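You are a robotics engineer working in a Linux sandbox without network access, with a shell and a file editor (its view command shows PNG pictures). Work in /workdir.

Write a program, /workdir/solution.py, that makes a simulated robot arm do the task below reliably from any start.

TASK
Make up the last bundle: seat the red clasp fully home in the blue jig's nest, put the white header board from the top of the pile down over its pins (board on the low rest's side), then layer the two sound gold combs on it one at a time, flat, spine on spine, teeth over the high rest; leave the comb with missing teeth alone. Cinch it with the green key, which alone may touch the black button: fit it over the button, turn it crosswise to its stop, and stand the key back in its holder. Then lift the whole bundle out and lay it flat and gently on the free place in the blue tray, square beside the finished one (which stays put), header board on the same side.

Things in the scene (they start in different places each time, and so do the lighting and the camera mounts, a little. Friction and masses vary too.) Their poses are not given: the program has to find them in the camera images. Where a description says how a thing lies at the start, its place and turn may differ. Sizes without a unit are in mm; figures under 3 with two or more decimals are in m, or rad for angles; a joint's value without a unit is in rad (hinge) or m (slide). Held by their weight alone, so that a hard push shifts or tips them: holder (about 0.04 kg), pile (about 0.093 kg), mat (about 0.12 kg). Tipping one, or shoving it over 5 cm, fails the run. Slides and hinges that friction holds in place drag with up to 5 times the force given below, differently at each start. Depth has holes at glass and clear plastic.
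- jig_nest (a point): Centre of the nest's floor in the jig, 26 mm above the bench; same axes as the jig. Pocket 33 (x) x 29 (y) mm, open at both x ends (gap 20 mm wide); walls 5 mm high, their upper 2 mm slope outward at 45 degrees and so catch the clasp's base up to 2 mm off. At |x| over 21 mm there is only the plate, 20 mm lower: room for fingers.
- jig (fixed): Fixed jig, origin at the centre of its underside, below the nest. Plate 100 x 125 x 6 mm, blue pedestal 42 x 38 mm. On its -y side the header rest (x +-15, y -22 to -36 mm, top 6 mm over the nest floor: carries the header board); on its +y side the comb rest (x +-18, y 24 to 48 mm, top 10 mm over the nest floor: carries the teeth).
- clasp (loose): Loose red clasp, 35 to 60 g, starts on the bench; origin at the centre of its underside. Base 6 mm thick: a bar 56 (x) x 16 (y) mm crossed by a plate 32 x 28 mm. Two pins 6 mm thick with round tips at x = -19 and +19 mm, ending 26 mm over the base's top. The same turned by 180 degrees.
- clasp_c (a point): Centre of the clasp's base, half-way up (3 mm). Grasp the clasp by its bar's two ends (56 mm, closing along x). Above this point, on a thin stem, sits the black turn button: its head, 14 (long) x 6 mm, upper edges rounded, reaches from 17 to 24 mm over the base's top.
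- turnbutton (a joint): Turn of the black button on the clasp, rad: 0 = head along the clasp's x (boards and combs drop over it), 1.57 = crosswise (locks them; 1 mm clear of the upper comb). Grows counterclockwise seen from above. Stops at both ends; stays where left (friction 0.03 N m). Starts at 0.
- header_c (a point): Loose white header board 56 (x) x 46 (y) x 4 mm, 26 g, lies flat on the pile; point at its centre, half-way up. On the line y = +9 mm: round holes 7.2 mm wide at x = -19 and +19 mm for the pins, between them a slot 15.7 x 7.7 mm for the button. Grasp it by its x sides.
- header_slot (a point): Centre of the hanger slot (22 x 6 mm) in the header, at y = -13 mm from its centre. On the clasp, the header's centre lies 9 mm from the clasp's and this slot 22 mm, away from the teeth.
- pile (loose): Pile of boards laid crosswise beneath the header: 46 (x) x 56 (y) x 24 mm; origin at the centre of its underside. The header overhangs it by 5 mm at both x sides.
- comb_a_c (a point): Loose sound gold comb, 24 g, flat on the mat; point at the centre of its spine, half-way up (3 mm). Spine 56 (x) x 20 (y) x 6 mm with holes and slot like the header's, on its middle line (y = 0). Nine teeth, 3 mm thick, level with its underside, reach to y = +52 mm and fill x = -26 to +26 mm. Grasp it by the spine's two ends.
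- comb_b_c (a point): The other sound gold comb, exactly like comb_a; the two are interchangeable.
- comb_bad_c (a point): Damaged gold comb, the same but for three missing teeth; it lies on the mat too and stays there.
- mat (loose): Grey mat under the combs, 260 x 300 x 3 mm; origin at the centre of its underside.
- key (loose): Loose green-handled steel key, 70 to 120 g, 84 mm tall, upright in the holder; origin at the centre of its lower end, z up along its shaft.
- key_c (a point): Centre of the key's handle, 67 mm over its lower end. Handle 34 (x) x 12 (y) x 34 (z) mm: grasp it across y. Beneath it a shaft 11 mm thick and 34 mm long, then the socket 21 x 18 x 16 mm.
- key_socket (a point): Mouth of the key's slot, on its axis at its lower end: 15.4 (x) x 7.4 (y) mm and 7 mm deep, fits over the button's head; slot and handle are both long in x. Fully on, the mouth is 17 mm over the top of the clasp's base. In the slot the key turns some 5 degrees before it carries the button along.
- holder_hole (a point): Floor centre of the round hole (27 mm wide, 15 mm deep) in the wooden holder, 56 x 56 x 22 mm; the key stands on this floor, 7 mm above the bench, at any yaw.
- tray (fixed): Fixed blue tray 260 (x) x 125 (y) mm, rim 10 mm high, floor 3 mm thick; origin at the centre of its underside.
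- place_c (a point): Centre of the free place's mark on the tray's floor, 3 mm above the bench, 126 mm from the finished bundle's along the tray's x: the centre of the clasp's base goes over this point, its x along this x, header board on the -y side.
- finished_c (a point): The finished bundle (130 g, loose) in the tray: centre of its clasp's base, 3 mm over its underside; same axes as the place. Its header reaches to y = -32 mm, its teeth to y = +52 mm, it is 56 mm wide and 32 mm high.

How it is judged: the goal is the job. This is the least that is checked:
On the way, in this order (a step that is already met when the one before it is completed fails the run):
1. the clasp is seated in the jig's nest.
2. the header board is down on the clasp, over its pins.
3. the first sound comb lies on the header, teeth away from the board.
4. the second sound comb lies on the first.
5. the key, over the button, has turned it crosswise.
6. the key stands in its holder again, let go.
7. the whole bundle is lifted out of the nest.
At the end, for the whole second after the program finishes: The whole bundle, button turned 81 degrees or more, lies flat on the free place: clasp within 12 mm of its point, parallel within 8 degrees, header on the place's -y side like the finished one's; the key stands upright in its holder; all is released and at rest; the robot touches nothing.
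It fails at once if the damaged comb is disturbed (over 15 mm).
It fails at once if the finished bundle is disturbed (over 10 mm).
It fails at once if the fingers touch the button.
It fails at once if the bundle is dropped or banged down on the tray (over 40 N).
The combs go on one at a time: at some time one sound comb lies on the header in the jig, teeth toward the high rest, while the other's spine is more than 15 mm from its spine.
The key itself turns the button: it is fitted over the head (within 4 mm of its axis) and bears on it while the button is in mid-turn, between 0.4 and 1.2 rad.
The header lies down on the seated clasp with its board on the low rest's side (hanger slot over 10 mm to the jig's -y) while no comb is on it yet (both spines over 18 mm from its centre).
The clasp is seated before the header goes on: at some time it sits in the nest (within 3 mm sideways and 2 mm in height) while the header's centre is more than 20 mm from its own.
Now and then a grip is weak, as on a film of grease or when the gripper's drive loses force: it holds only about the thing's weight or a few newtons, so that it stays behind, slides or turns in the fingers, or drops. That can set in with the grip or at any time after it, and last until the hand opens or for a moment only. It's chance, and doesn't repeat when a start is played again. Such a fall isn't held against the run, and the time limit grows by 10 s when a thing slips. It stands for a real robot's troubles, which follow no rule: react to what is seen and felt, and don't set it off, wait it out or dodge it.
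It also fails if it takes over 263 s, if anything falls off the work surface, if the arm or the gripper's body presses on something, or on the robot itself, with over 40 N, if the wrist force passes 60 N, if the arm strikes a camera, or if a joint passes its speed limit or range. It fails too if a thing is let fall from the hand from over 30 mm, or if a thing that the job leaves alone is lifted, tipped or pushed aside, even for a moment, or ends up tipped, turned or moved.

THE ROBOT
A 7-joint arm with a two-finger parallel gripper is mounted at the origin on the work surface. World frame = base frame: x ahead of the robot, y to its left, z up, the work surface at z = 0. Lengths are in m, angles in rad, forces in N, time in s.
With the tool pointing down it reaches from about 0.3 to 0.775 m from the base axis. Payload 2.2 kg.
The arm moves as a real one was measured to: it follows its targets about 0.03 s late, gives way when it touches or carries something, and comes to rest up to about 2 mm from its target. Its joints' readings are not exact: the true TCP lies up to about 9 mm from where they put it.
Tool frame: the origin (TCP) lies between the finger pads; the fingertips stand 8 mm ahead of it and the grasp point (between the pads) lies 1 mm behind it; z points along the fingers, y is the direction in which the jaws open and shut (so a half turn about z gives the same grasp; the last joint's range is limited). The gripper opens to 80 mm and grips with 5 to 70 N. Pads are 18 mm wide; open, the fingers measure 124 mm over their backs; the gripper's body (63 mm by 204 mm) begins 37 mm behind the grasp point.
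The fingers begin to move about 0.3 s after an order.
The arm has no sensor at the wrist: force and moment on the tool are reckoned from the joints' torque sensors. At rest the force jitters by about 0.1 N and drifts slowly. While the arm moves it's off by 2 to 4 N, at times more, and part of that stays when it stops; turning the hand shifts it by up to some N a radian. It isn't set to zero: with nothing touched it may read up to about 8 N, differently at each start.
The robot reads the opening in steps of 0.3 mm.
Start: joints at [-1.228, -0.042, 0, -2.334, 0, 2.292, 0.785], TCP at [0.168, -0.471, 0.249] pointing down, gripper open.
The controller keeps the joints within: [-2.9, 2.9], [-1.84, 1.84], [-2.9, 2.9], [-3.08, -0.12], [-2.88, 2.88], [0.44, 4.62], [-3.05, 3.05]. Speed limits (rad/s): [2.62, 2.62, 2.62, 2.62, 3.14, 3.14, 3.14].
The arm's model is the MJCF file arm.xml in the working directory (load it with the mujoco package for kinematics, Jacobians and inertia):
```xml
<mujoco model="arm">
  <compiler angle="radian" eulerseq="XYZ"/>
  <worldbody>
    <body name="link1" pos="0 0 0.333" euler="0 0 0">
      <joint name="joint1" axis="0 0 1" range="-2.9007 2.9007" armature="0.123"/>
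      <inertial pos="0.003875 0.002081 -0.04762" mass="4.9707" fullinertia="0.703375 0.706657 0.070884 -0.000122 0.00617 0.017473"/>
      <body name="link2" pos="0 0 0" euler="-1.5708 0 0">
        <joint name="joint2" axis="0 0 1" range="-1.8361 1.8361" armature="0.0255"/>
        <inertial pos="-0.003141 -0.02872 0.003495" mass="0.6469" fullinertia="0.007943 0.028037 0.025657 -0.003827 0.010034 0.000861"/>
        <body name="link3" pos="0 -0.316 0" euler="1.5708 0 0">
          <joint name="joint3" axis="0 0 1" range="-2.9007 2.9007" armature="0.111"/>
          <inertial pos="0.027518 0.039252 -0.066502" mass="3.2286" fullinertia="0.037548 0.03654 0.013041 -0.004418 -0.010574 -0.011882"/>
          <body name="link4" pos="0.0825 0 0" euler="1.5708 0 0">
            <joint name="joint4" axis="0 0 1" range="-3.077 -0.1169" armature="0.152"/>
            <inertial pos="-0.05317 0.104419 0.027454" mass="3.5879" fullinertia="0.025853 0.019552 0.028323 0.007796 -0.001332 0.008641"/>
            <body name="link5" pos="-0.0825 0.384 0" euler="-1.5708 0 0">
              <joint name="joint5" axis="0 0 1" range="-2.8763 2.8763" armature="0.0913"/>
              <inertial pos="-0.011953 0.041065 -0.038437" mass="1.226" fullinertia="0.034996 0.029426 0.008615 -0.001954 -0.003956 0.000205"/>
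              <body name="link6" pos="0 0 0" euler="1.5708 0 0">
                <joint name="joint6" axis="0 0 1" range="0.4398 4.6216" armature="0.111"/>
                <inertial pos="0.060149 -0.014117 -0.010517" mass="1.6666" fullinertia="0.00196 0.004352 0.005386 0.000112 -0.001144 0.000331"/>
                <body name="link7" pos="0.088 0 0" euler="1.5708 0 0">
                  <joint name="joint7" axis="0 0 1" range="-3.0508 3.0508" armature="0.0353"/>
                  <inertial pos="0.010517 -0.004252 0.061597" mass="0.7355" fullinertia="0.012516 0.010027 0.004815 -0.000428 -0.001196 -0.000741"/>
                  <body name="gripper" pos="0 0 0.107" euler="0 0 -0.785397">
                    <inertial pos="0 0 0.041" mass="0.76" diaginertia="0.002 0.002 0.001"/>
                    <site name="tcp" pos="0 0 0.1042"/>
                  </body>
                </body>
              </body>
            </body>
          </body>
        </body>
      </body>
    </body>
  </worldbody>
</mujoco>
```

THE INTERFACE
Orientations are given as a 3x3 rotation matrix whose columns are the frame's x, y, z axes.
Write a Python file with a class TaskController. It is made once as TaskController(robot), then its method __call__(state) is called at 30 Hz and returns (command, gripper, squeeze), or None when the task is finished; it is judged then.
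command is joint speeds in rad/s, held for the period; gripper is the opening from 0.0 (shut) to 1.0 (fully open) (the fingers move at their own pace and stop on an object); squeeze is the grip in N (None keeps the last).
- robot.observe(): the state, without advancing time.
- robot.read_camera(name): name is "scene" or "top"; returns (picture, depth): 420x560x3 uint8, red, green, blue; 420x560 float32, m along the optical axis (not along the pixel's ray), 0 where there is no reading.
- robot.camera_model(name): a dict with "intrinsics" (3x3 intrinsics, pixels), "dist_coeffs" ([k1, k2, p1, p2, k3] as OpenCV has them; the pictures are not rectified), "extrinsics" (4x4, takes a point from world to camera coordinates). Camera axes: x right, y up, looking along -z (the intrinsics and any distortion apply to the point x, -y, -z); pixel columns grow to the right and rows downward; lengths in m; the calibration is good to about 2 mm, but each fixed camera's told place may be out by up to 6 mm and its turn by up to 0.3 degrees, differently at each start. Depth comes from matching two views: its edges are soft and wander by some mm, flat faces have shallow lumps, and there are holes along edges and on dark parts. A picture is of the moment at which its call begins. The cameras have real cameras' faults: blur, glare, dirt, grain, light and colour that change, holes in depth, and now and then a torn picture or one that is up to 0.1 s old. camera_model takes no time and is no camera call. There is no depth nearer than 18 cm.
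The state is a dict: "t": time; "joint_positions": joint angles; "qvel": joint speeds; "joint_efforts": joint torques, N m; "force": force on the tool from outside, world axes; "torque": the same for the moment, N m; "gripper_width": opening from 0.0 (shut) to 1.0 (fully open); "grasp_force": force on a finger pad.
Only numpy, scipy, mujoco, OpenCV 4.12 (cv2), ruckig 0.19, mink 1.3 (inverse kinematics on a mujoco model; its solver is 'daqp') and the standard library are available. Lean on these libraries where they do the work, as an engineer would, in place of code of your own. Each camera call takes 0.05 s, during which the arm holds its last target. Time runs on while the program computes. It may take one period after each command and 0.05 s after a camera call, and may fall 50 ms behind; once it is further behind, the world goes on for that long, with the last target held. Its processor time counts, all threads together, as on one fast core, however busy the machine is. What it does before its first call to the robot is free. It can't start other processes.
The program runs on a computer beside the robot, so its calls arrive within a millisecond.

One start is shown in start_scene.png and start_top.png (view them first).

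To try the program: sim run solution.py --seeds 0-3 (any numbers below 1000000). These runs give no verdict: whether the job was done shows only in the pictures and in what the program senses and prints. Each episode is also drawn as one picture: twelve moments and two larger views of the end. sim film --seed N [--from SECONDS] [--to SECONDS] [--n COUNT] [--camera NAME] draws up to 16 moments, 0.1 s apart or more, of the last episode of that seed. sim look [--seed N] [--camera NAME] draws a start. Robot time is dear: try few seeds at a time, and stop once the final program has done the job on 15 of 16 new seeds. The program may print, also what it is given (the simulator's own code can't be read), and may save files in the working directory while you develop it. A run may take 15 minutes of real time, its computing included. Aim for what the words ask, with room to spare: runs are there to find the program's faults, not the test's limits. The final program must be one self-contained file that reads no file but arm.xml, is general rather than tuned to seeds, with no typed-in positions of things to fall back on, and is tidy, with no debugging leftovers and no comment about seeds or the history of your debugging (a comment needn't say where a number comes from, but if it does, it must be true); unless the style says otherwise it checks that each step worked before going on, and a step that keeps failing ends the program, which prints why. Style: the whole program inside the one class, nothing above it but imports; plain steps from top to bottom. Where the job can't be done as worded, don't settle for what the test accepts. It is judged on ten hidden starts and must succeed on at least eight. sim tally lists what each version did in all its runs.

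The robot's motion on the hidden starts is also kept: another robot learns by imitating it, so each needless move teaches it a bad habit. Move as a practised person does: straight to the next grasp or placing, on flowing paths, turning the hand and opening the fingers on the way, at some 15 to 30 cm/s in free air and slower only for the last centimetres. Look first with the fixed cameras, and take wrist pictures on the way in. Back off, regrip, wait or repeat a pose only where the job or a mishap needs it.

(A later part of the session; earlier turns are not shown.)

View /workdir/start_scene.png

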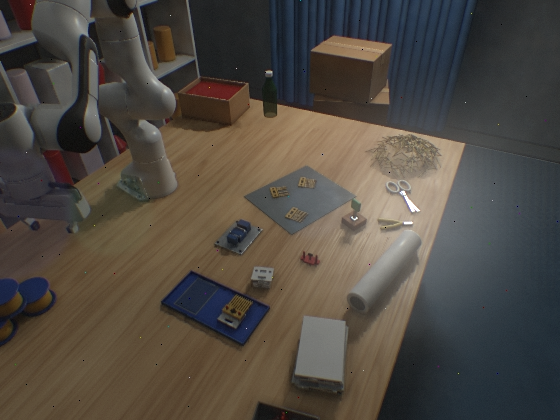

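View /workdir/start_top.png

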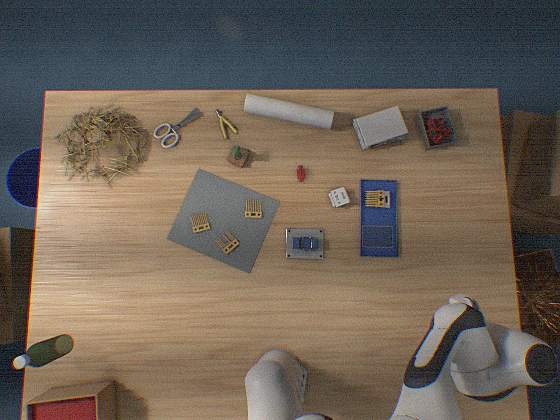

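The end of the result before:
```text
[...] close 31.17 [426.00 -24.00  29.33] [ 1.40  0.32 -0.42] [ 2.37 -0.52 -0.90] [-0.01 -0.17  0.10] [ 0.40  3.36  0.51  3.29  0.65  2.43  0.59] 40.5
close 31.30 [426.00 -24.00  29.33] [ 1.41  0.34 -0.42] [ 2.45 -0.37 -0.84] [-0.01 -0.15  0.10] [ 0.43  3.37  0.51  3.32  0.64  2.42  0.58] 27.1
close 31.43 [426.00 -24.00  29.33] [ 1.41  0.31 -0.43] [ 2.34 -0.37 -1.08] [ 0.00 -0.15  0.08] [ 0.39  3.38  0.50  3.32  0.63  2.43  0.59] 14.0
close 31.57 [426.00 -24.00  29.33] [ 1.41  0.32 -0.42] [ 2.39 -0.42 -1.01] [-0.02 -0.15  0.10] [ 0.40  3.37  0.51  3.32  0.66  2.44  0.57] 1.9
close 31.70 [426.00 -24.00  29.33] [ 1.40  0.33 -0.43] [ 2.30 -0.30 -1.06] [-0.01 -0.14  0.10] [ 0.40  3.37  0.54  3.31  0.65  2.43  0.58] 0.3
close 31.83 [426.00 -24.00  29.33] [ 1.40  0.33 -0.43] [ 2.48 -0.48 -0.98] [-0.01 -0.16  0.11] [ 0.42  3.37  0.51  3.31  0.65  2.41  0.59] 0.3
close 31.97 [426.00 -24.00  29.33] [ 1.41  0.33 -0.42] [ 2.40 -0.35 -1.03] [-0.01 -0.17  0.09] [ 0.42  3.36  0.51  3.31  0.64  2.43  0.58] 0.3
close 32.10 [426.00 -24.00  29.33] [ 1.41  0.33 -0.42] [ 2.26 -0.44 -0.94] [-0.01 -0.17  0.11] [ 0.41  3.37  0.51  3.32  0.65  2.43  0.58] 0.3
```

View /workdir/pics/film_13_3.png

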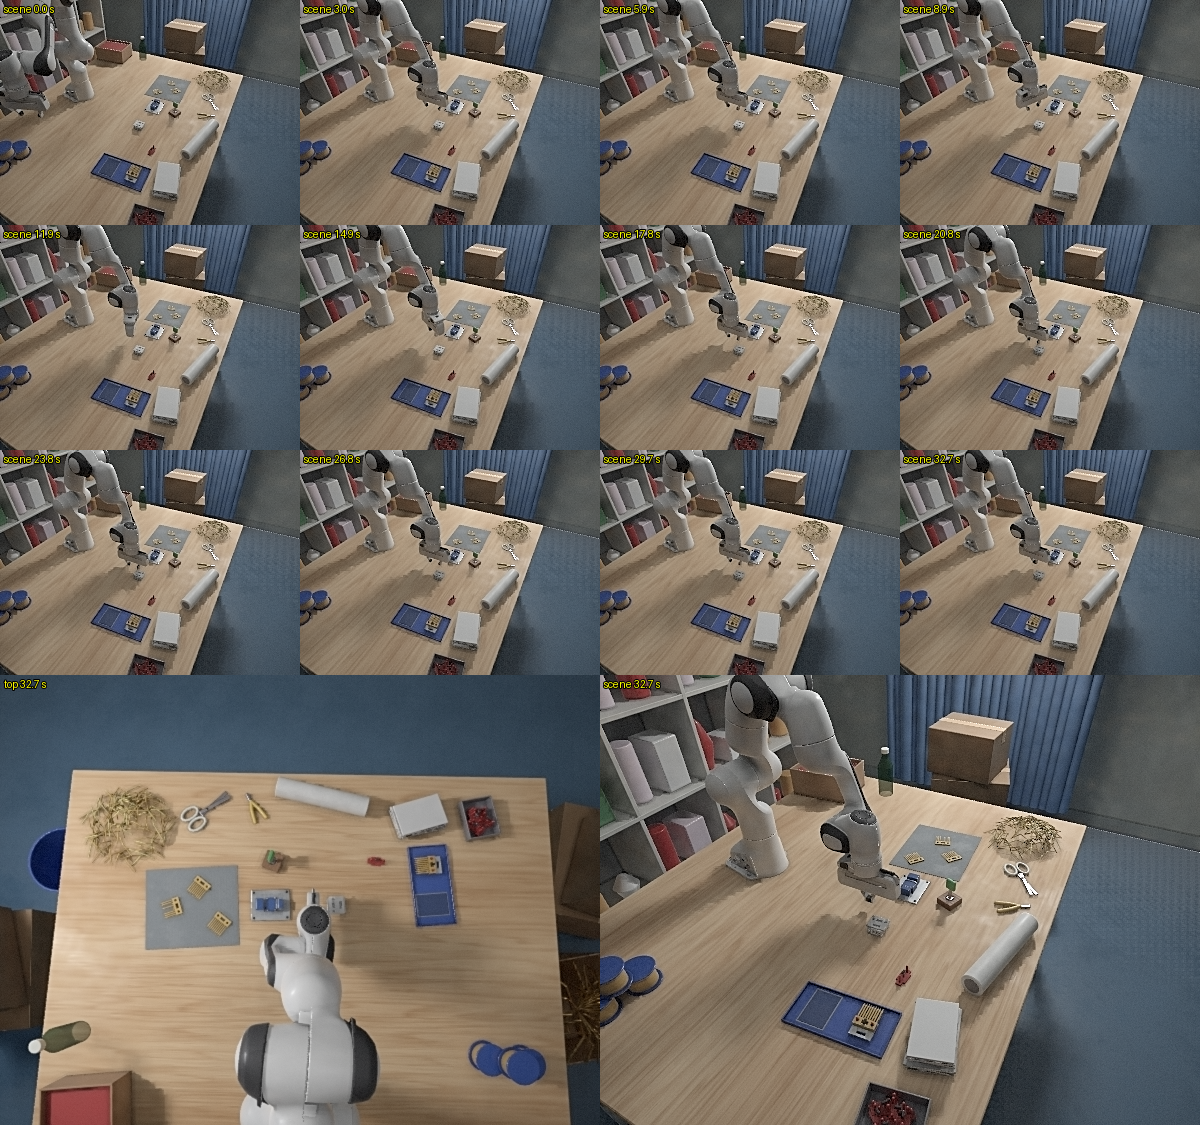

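```bash
cd /workdir; rm -f data/arm1.pkl; cat > dev/v4.py <<'E'
import pickle,numpy as np,cv2
d=pickle.load(open('data/arm1b.pkl','rb'))
x0,x1,y0,y1=212,292,160,230
L=[cv2.resize(np.clip(np.mean([f[0] for f in p['scene']],0)*1.3,0,255)[y0:y1,x0:x1,::-1].astype('u1'),None,fx=8,fy=8,interpolation=cv2.INTER_CUBIC) for p in d['pics'][1:]]
M=[cv2.resize(cv2.applyColorMap(np.clip((np.median([f[1] for f in p['scene']],0)[y0:y1,x0:x1]-1.1)/.3*255,0,255).astype('u1'),cv2.COLORMAP_TURBO),None,fx=8,fy=8,interpolation=0) for p in d['pics'][1:]]
cv2.imwrite('pics/a.png',np.vstack([np.hstack(L),np.hstack(M)]))
# frame-to-frame behaviour, table plane, colour fringes
np.set_printoptions(precision=2,suppress=True,linewidth=200)
for i in range(12):
  d=pickle.load(open('data/s%d.pkl'%i,'rb'))
  for c in ('top','scene'):
    F=np.array([f[0] for f in d[c]],'f4'); med=np.median(F,0)
    sh=[cv2.phaseCorrelate(med[100:350,130:430,1].copy(),f[100:350,130:430,1].copy())[0] for f in F]
    m=d[c+'_m'];K=m['intrinsics'];T=np.linalg.inv(m['extrinsics'])
    D=np.median([f[1] for f in d[c]],0); v,u=np.mgrid[:420,:560]
    n=cv2.undistortPoints(np.stack([u,v],-1).reshape(-1,1,2).astype(float),K,m['dist_coeffs']).reshape(420,560,2)
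    P=(np.stack([n[...,0]*D,-n[...,1]*D,-D],-1)@T[:3,:3].T+T[:3,3]).reshape(-1,3)
    P=P[(abs(P[:,0]-.5)<.35)&(abs(P[:,1])<.6)&(abs(P[:,2])<.03)]
    A=np.c_[np.ones(len(P)),P[:,0]-.5,P[:,1]]; A=np.c_[A,A[:,1]**2,A[:,2]**2,A[:,1]*A[:,2]];k=np.ones(len(P),bool)
    for t in (.01,.005,.003,.002,.002): co=np.linalg.lstsq(A[k],P[k,2])[0]; k=abs(A@co-P[:,2])<t
    print(i,c,'shift',np.abs(sh).max().round(2),'rms',np.array([np.std(f/f.mean((0,1))*med.mean((0,1))-med) for f in F]),'plane',co*1e3,K[0,0],K[0,2])
E
python dev/v4.py
```

View /workdir/pics/a.png

```text
0 top shift 0.01 rms [1.03 1.13 1.36 1.03 1.14 1.03 1.3  1.03] plane [ 5.1   0.33  2.57 -7.18 -0.67  3.85] 361.90000000000003 279.5
0 scene shift 0.02 rms [ 8.56 11.3   7.51  9.76  9.89  7.47 11.64  8.65] plane [ 9.42 -4.04  5.05 -1.77  0.39  1.47] 403.42750000000007 281.775
1 top shift 0.01 rms [1.06 1.35 1.23 1.08 1.18 1.27 1.23 1.06] plane [ 3.   -1.4   5.93 -6.71 -0.04  1.95] 361.90000000000003 279.5
1 scene shift 0.01 rms [2.65 2.98 2.6  2.65 3.   2.43 3.1  2.85] plane [-3.87  2.35  3.31 -1.15 -1.49  3.58] 403.42750000000007 281.775
2 top shift 0.03 rms [5.15 5.35 5.08 5.23 5.22 5.08 5.32 5.13] plane [-2.2   4.43  0.81 -7.05  0.35  3.3 ] 361.90000000000003 279.5
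2 scene shift 0.02 rms [1.91 3.03 1.55 2.25 2.34 1.63 2.78 1.88] plane [ 2.49  1.89  6.54  1.12 -0.02  3.07] 403.42750000000007 281.775
3 top shift 0.01 rms [1.88 1.89 1.85 1.89 1.92 1.9  1.87 1.86] plane [ 5.55  0.31 -2.39 -9.35 -0.13  1.99] 361.90000000000003 279.5
3 scene shift 0.01 rms [1.96 2.76 2.04 2.19 2.55 1.9  2.89 2.41] plane [-6.19  2.42 -1.22 -5.24  1.51  0.75] 403.42750000000007 281.775
4 top shift 0.02 rms [2.97 3.54 2.67 3.19 3.1  2.8  3.57 2.82] plane [ -7.65  -0.81   0.69 -10.88   1.5    1.46] 361.90000000000003 279.5
4 scene shift 0.01 rms [4.72 6.08 3.97 5.18 5.35 3.98 6.33 4.67] plane [ 6.66 -2.14  1.79 -4.82  2.35 -1.93] 403.42750000000007 281.775
5 top shift 0.01 rms [1.16 1.04 1.04 1.05 1.04 1.05 1.04 1.18] plane [-2.26  0.54  1.59 -5.27  2.37  4.27] 361.90000000000003 279.5
5 scene shift 0.03 rms [5.5  5.6  5.5  5.65 5.55 5.5  5.58 5.51] plane [-2.76 -2.23 -0.74 -7.25  2.69  3.47] 403.42750000000007 281.775
6 top shift 0.03 rms [5.97 6.31 5.93 6.04 6.19 5.98 6.36 6.16] plane [ 0.65  0.82 -4.26 -8.61 -1.86  1.63] 361.90000000000003 279.5
6 scene shift 0.02 rms [3.2  3.18 3.19 3.17 3.17 3.19 3.17 3.17] plane [  3.21   2.57   0.59 -10.33  -0.48  -0.38] 403.42750000000007 281.775
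7 top shift 0.01 rms [1.42 1.45 1.08 1.39 1.09 1.44 1.33 1.26] plane [ 2.58  3.51 -0.1  -8.12 -0.27  1.05] 361.90000000000003 279.5
7 scene shift 0.01 rms [1.4  1.74 1.54 1.44 1.52 1.38 1.56 1.58] plane [-1.47 -4.11  1.71  4.45 -0.64 -1.87] 403.42750000000007 281.775
8 top shift 0.02 rms [3.56 5.35 2.95 4.25 4.04 2.96 5.2  3.45] plane [ 0.48  0.38  0.15 -9.53 -1.5   1.29] 361.90000000000003 279.5
8 scene shift 0.01 rms [1.25 1.17 1.17 1.71 1.17 1.41 1.17 1.28] plane [-6.76  3.95 -3.51 -6.55 -0.46  4.29] 403.42750000000007 281.775
9 top shift 0.03 rms [9.88 9.9  9.83 9.93 9.89 9.93 9.96 9.88] plane [ 7.92  2.22  0.92 -7.3   1.26  4.29] 361.90000000000003 279.5
9 scene shift 0.02 rms [1.61 1.74 1.61 1.62 1.78 1.62 1.61 1.61] plane [ 1.53  3.39  5.29 -3.13  0.24  3.38] 403.42750000000007 281.775
10 top shift 0.01 rms [1.98 1.96 1.97 1.97 1.96 1.97 1.96 2.02] plane [-5.22 -1.09  4.79 -8.58 -0.97  1.65] 361.90000000000003 279.5
10 scene shift 0.01 rms [1.9  1.5  1.51 1.5  1.5  1.51 1.5  1.71] plane [ 4.17  3.25  2.64 -0.84  0.6   0.63] 403.42750000000007 281.775
11 top shift 0.02 rms [12.43 18.34  9.64 14.84 14.61  9.93 18.28 12.17] plane [ -3.24  -2.23   1.19 -10.94   1.11   2.09] 361.90000000000003 279.5
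11 scene shift 0.01 rms [1.35 1.27 1.27 1.27 1.47 1.27 1.27 1.26] plane [ 3.35 -1.06 -0.61 -4.79  0.29  3.83] 403.42750000000007 281.775
```

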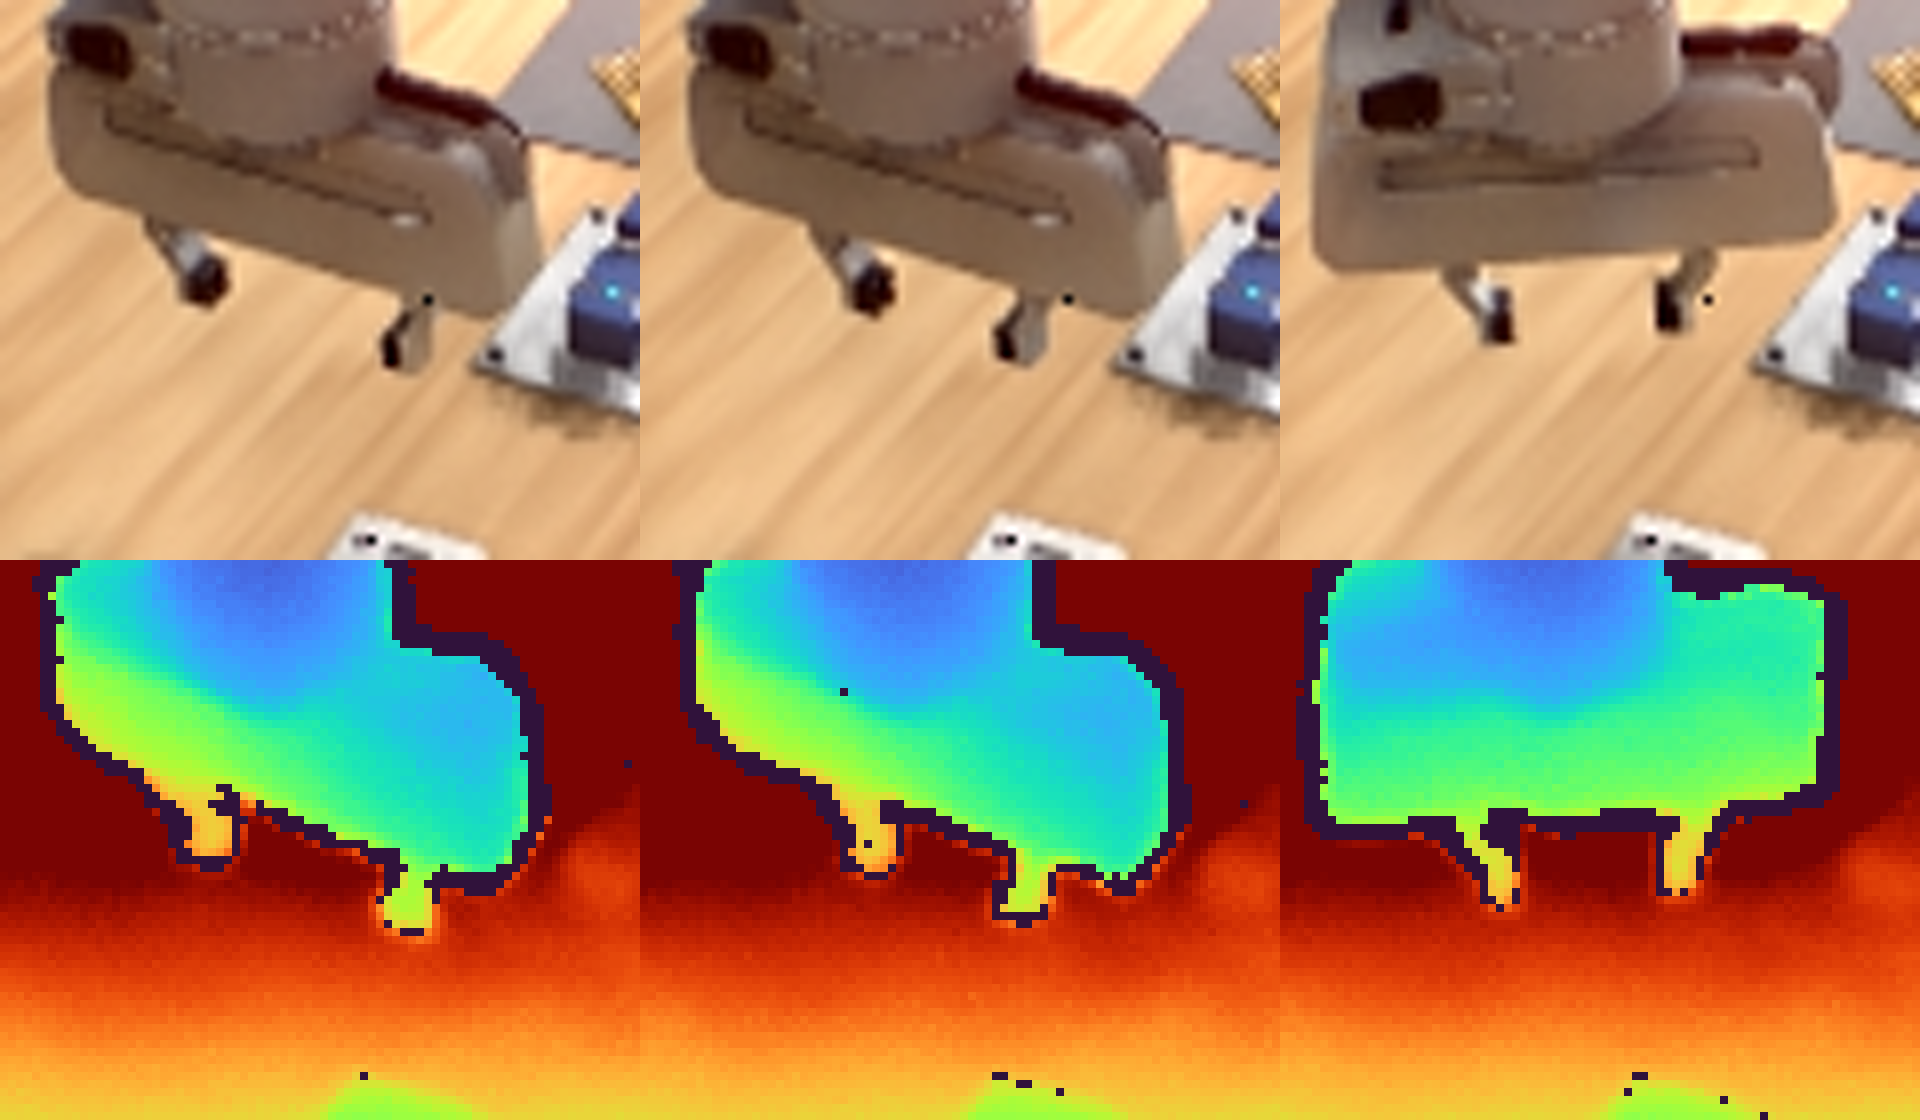

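```bash
cd /workdir; cat > dev/b.py <<'E'
import mujoco,numpy as np,time,pickle,cv2
print(mujoco.__version__, mujoco.mj_multiRay.__doc__)
x='<mujoco><worldbody>'+''.join('<body mocap="true" pos="%f 0 0">'%(.1*b)+''.join('<geom type="box" size=".002 .02 .002" pos="%f 0 0"/>'%(.006*i-.03) for i in range(12))+'</body>' for b in range(12))+'</worldbody></mujoco>'
m=mujoco.MjModel.from_xml_string(x);d=mujoco.MjData(m);mujoco.mj_forward(m,d)
u,v=np.mgrid[-.05:.05:100j,-.05:.05:100j];V=np.stack([u,v+.7,-.7+0*u],-1).reshape(-1,3);n=len(V)
g=np.zeros(n,'i4');ds=np.zeros(n);N=np.zeros(3*n)
t=time.time()
for i in range(10): mujoco.mj_multiRay(m,d,np.array([0,-.7,.7]),V.ravel(),None,1,-1,g,ds,N,n,10.)
print((time.time()-t)*100,'ms',(g>=0).mean())
for i in range(12):
  d=pickle.load(open('data/s%d.pkl'%i,'rb'));o=[]
  for c in ('top','scene'):
    F=np.mean([f[0] for f in d[c]],0).astype('f4');F=np.log(F+20);H=cv2.GaussianBlur(F,(0,0),1.5)-cv2.GaussianBlur(F,(0,0),4)
    v,u=np.mgrid[:420,:560]
    for k in (0,2):
      gy,gx=np.gradient((H[...,1]+H[...,k])/2);r=(gx*(u-280)+gy*(v-210))/100
      o.append(np.linalg.lstsq(np.stack([r,gx,gy,H[...,1]],-1)[20:-20,20:-20].reshape(-1,4),H[20:-20,20:-20,k].ravel())[0][:3].round(2))
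  print(i,*o)
E
python dev/b.py
```

```text
3.10.0 mj_multiRay(m: mujoco._structs.MjModel, d: mujoco._structs.MjData, pnt: typing.Annotated[numpy.typing.NDArray[numpy.float64], "[3, 1]"], vec: typing.Annotated[numpy.typing.NDArray[numpy.float64], "[m, 1]"], geomgroup: typing.Annotated[numpy.typing.NDArray[numpy.uint8], "[6, 1]"] | None, flg_static: bool, bodyexclude: typing.SupportsInt | typing.SupportsIndex, geomid: typing.Annotated[numpy.typing.NDArray[numpy.int32], "[m, 1]", "flags.writeable"], dist: typing.Annotated[numpy.typing.NDArray[numpy.float64], "[m, 1]", "flags.writeable"], normal: typing.Annotated[numpy.typing.NDArray[numpy.float64], "[m, 1]", "flags.writeable"] | None, nray: typing.SupportsInt | typing.SupportsIndex, cutoff: typing.SupportsFloat | typing.SupportsIndex) -> None

Intersect multiple rays emanating from a single point, compute normals if given. Similar semantics to mj_ray, but vec, normal and dist are arrays. Geoms further than cutoff are ignored.

2.8210878372192383 ms 0.2112
0 [-0.57  0.12  0.04] [0.5  0.02 0.06] [-0.21 -0.08  0.06] [ 0.27 -0.02 -0.03]
1 [-0.56  0.06  0.05] [0.51 0.04 0.03] [-0.23 -0.08  0.06] [ 0.26 -0.07 -0.06]
2 [-0.59  0.15  0.07] [0.44 0.05 0.08] [-0.21 -0.04  0.05] [ 0.25 -0.06 -0.08]
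3 [-0.52  0.06  0.04] [0.51 0.   0.08] [-0.21 -0.08  0.03] [ 0.26 -0.03 -0.08]
4 [-0.52  0.08  0.04] [0.5  0.01 0.07] [-0.22 -0.07  0.09] [ 0.27 -0.04 -0.06]
5 [-0.55  0.09  0.02] [0.51 0.   0.04] [-0.21 -0.03  0.05] [ 0.22 -0.06 -0.07]
6 [-0.6   0.16  0.04] [0.46 0.04 0.06] [-0.23 -0.06  0.06] [ 0.27  0.01 -0.03]
7 [-0.58  0.13  0.03] [0.48 0.02 0.07] [-0.22 -0.09  0.07] [ 0.26 -0.03 -0.06]
8 [-0.57  0.11  0.03] [0.48 0.03 0.06] [-0.23 -0.08  0.13] [ 0.29 -0.02 -0.03]
9 [-0.57  0.13  0.06] [ 0.52 -0.03  0.01] [-0.23 -0.04  0.1 ] [ 0.26 -0.07 -0.07]
10 [-0.59  0.15  0.04] [0.47 0.05 0.05] [-0.24 -0.1   0.1 ] [ 0.28 -0.02 -0.04]
11 [-0.57  0.1   0.08] [ 0.52 -0.06  0.05] [-0.22 -0.05  0.09] [ 0.23 -0.06 -0.07]
```

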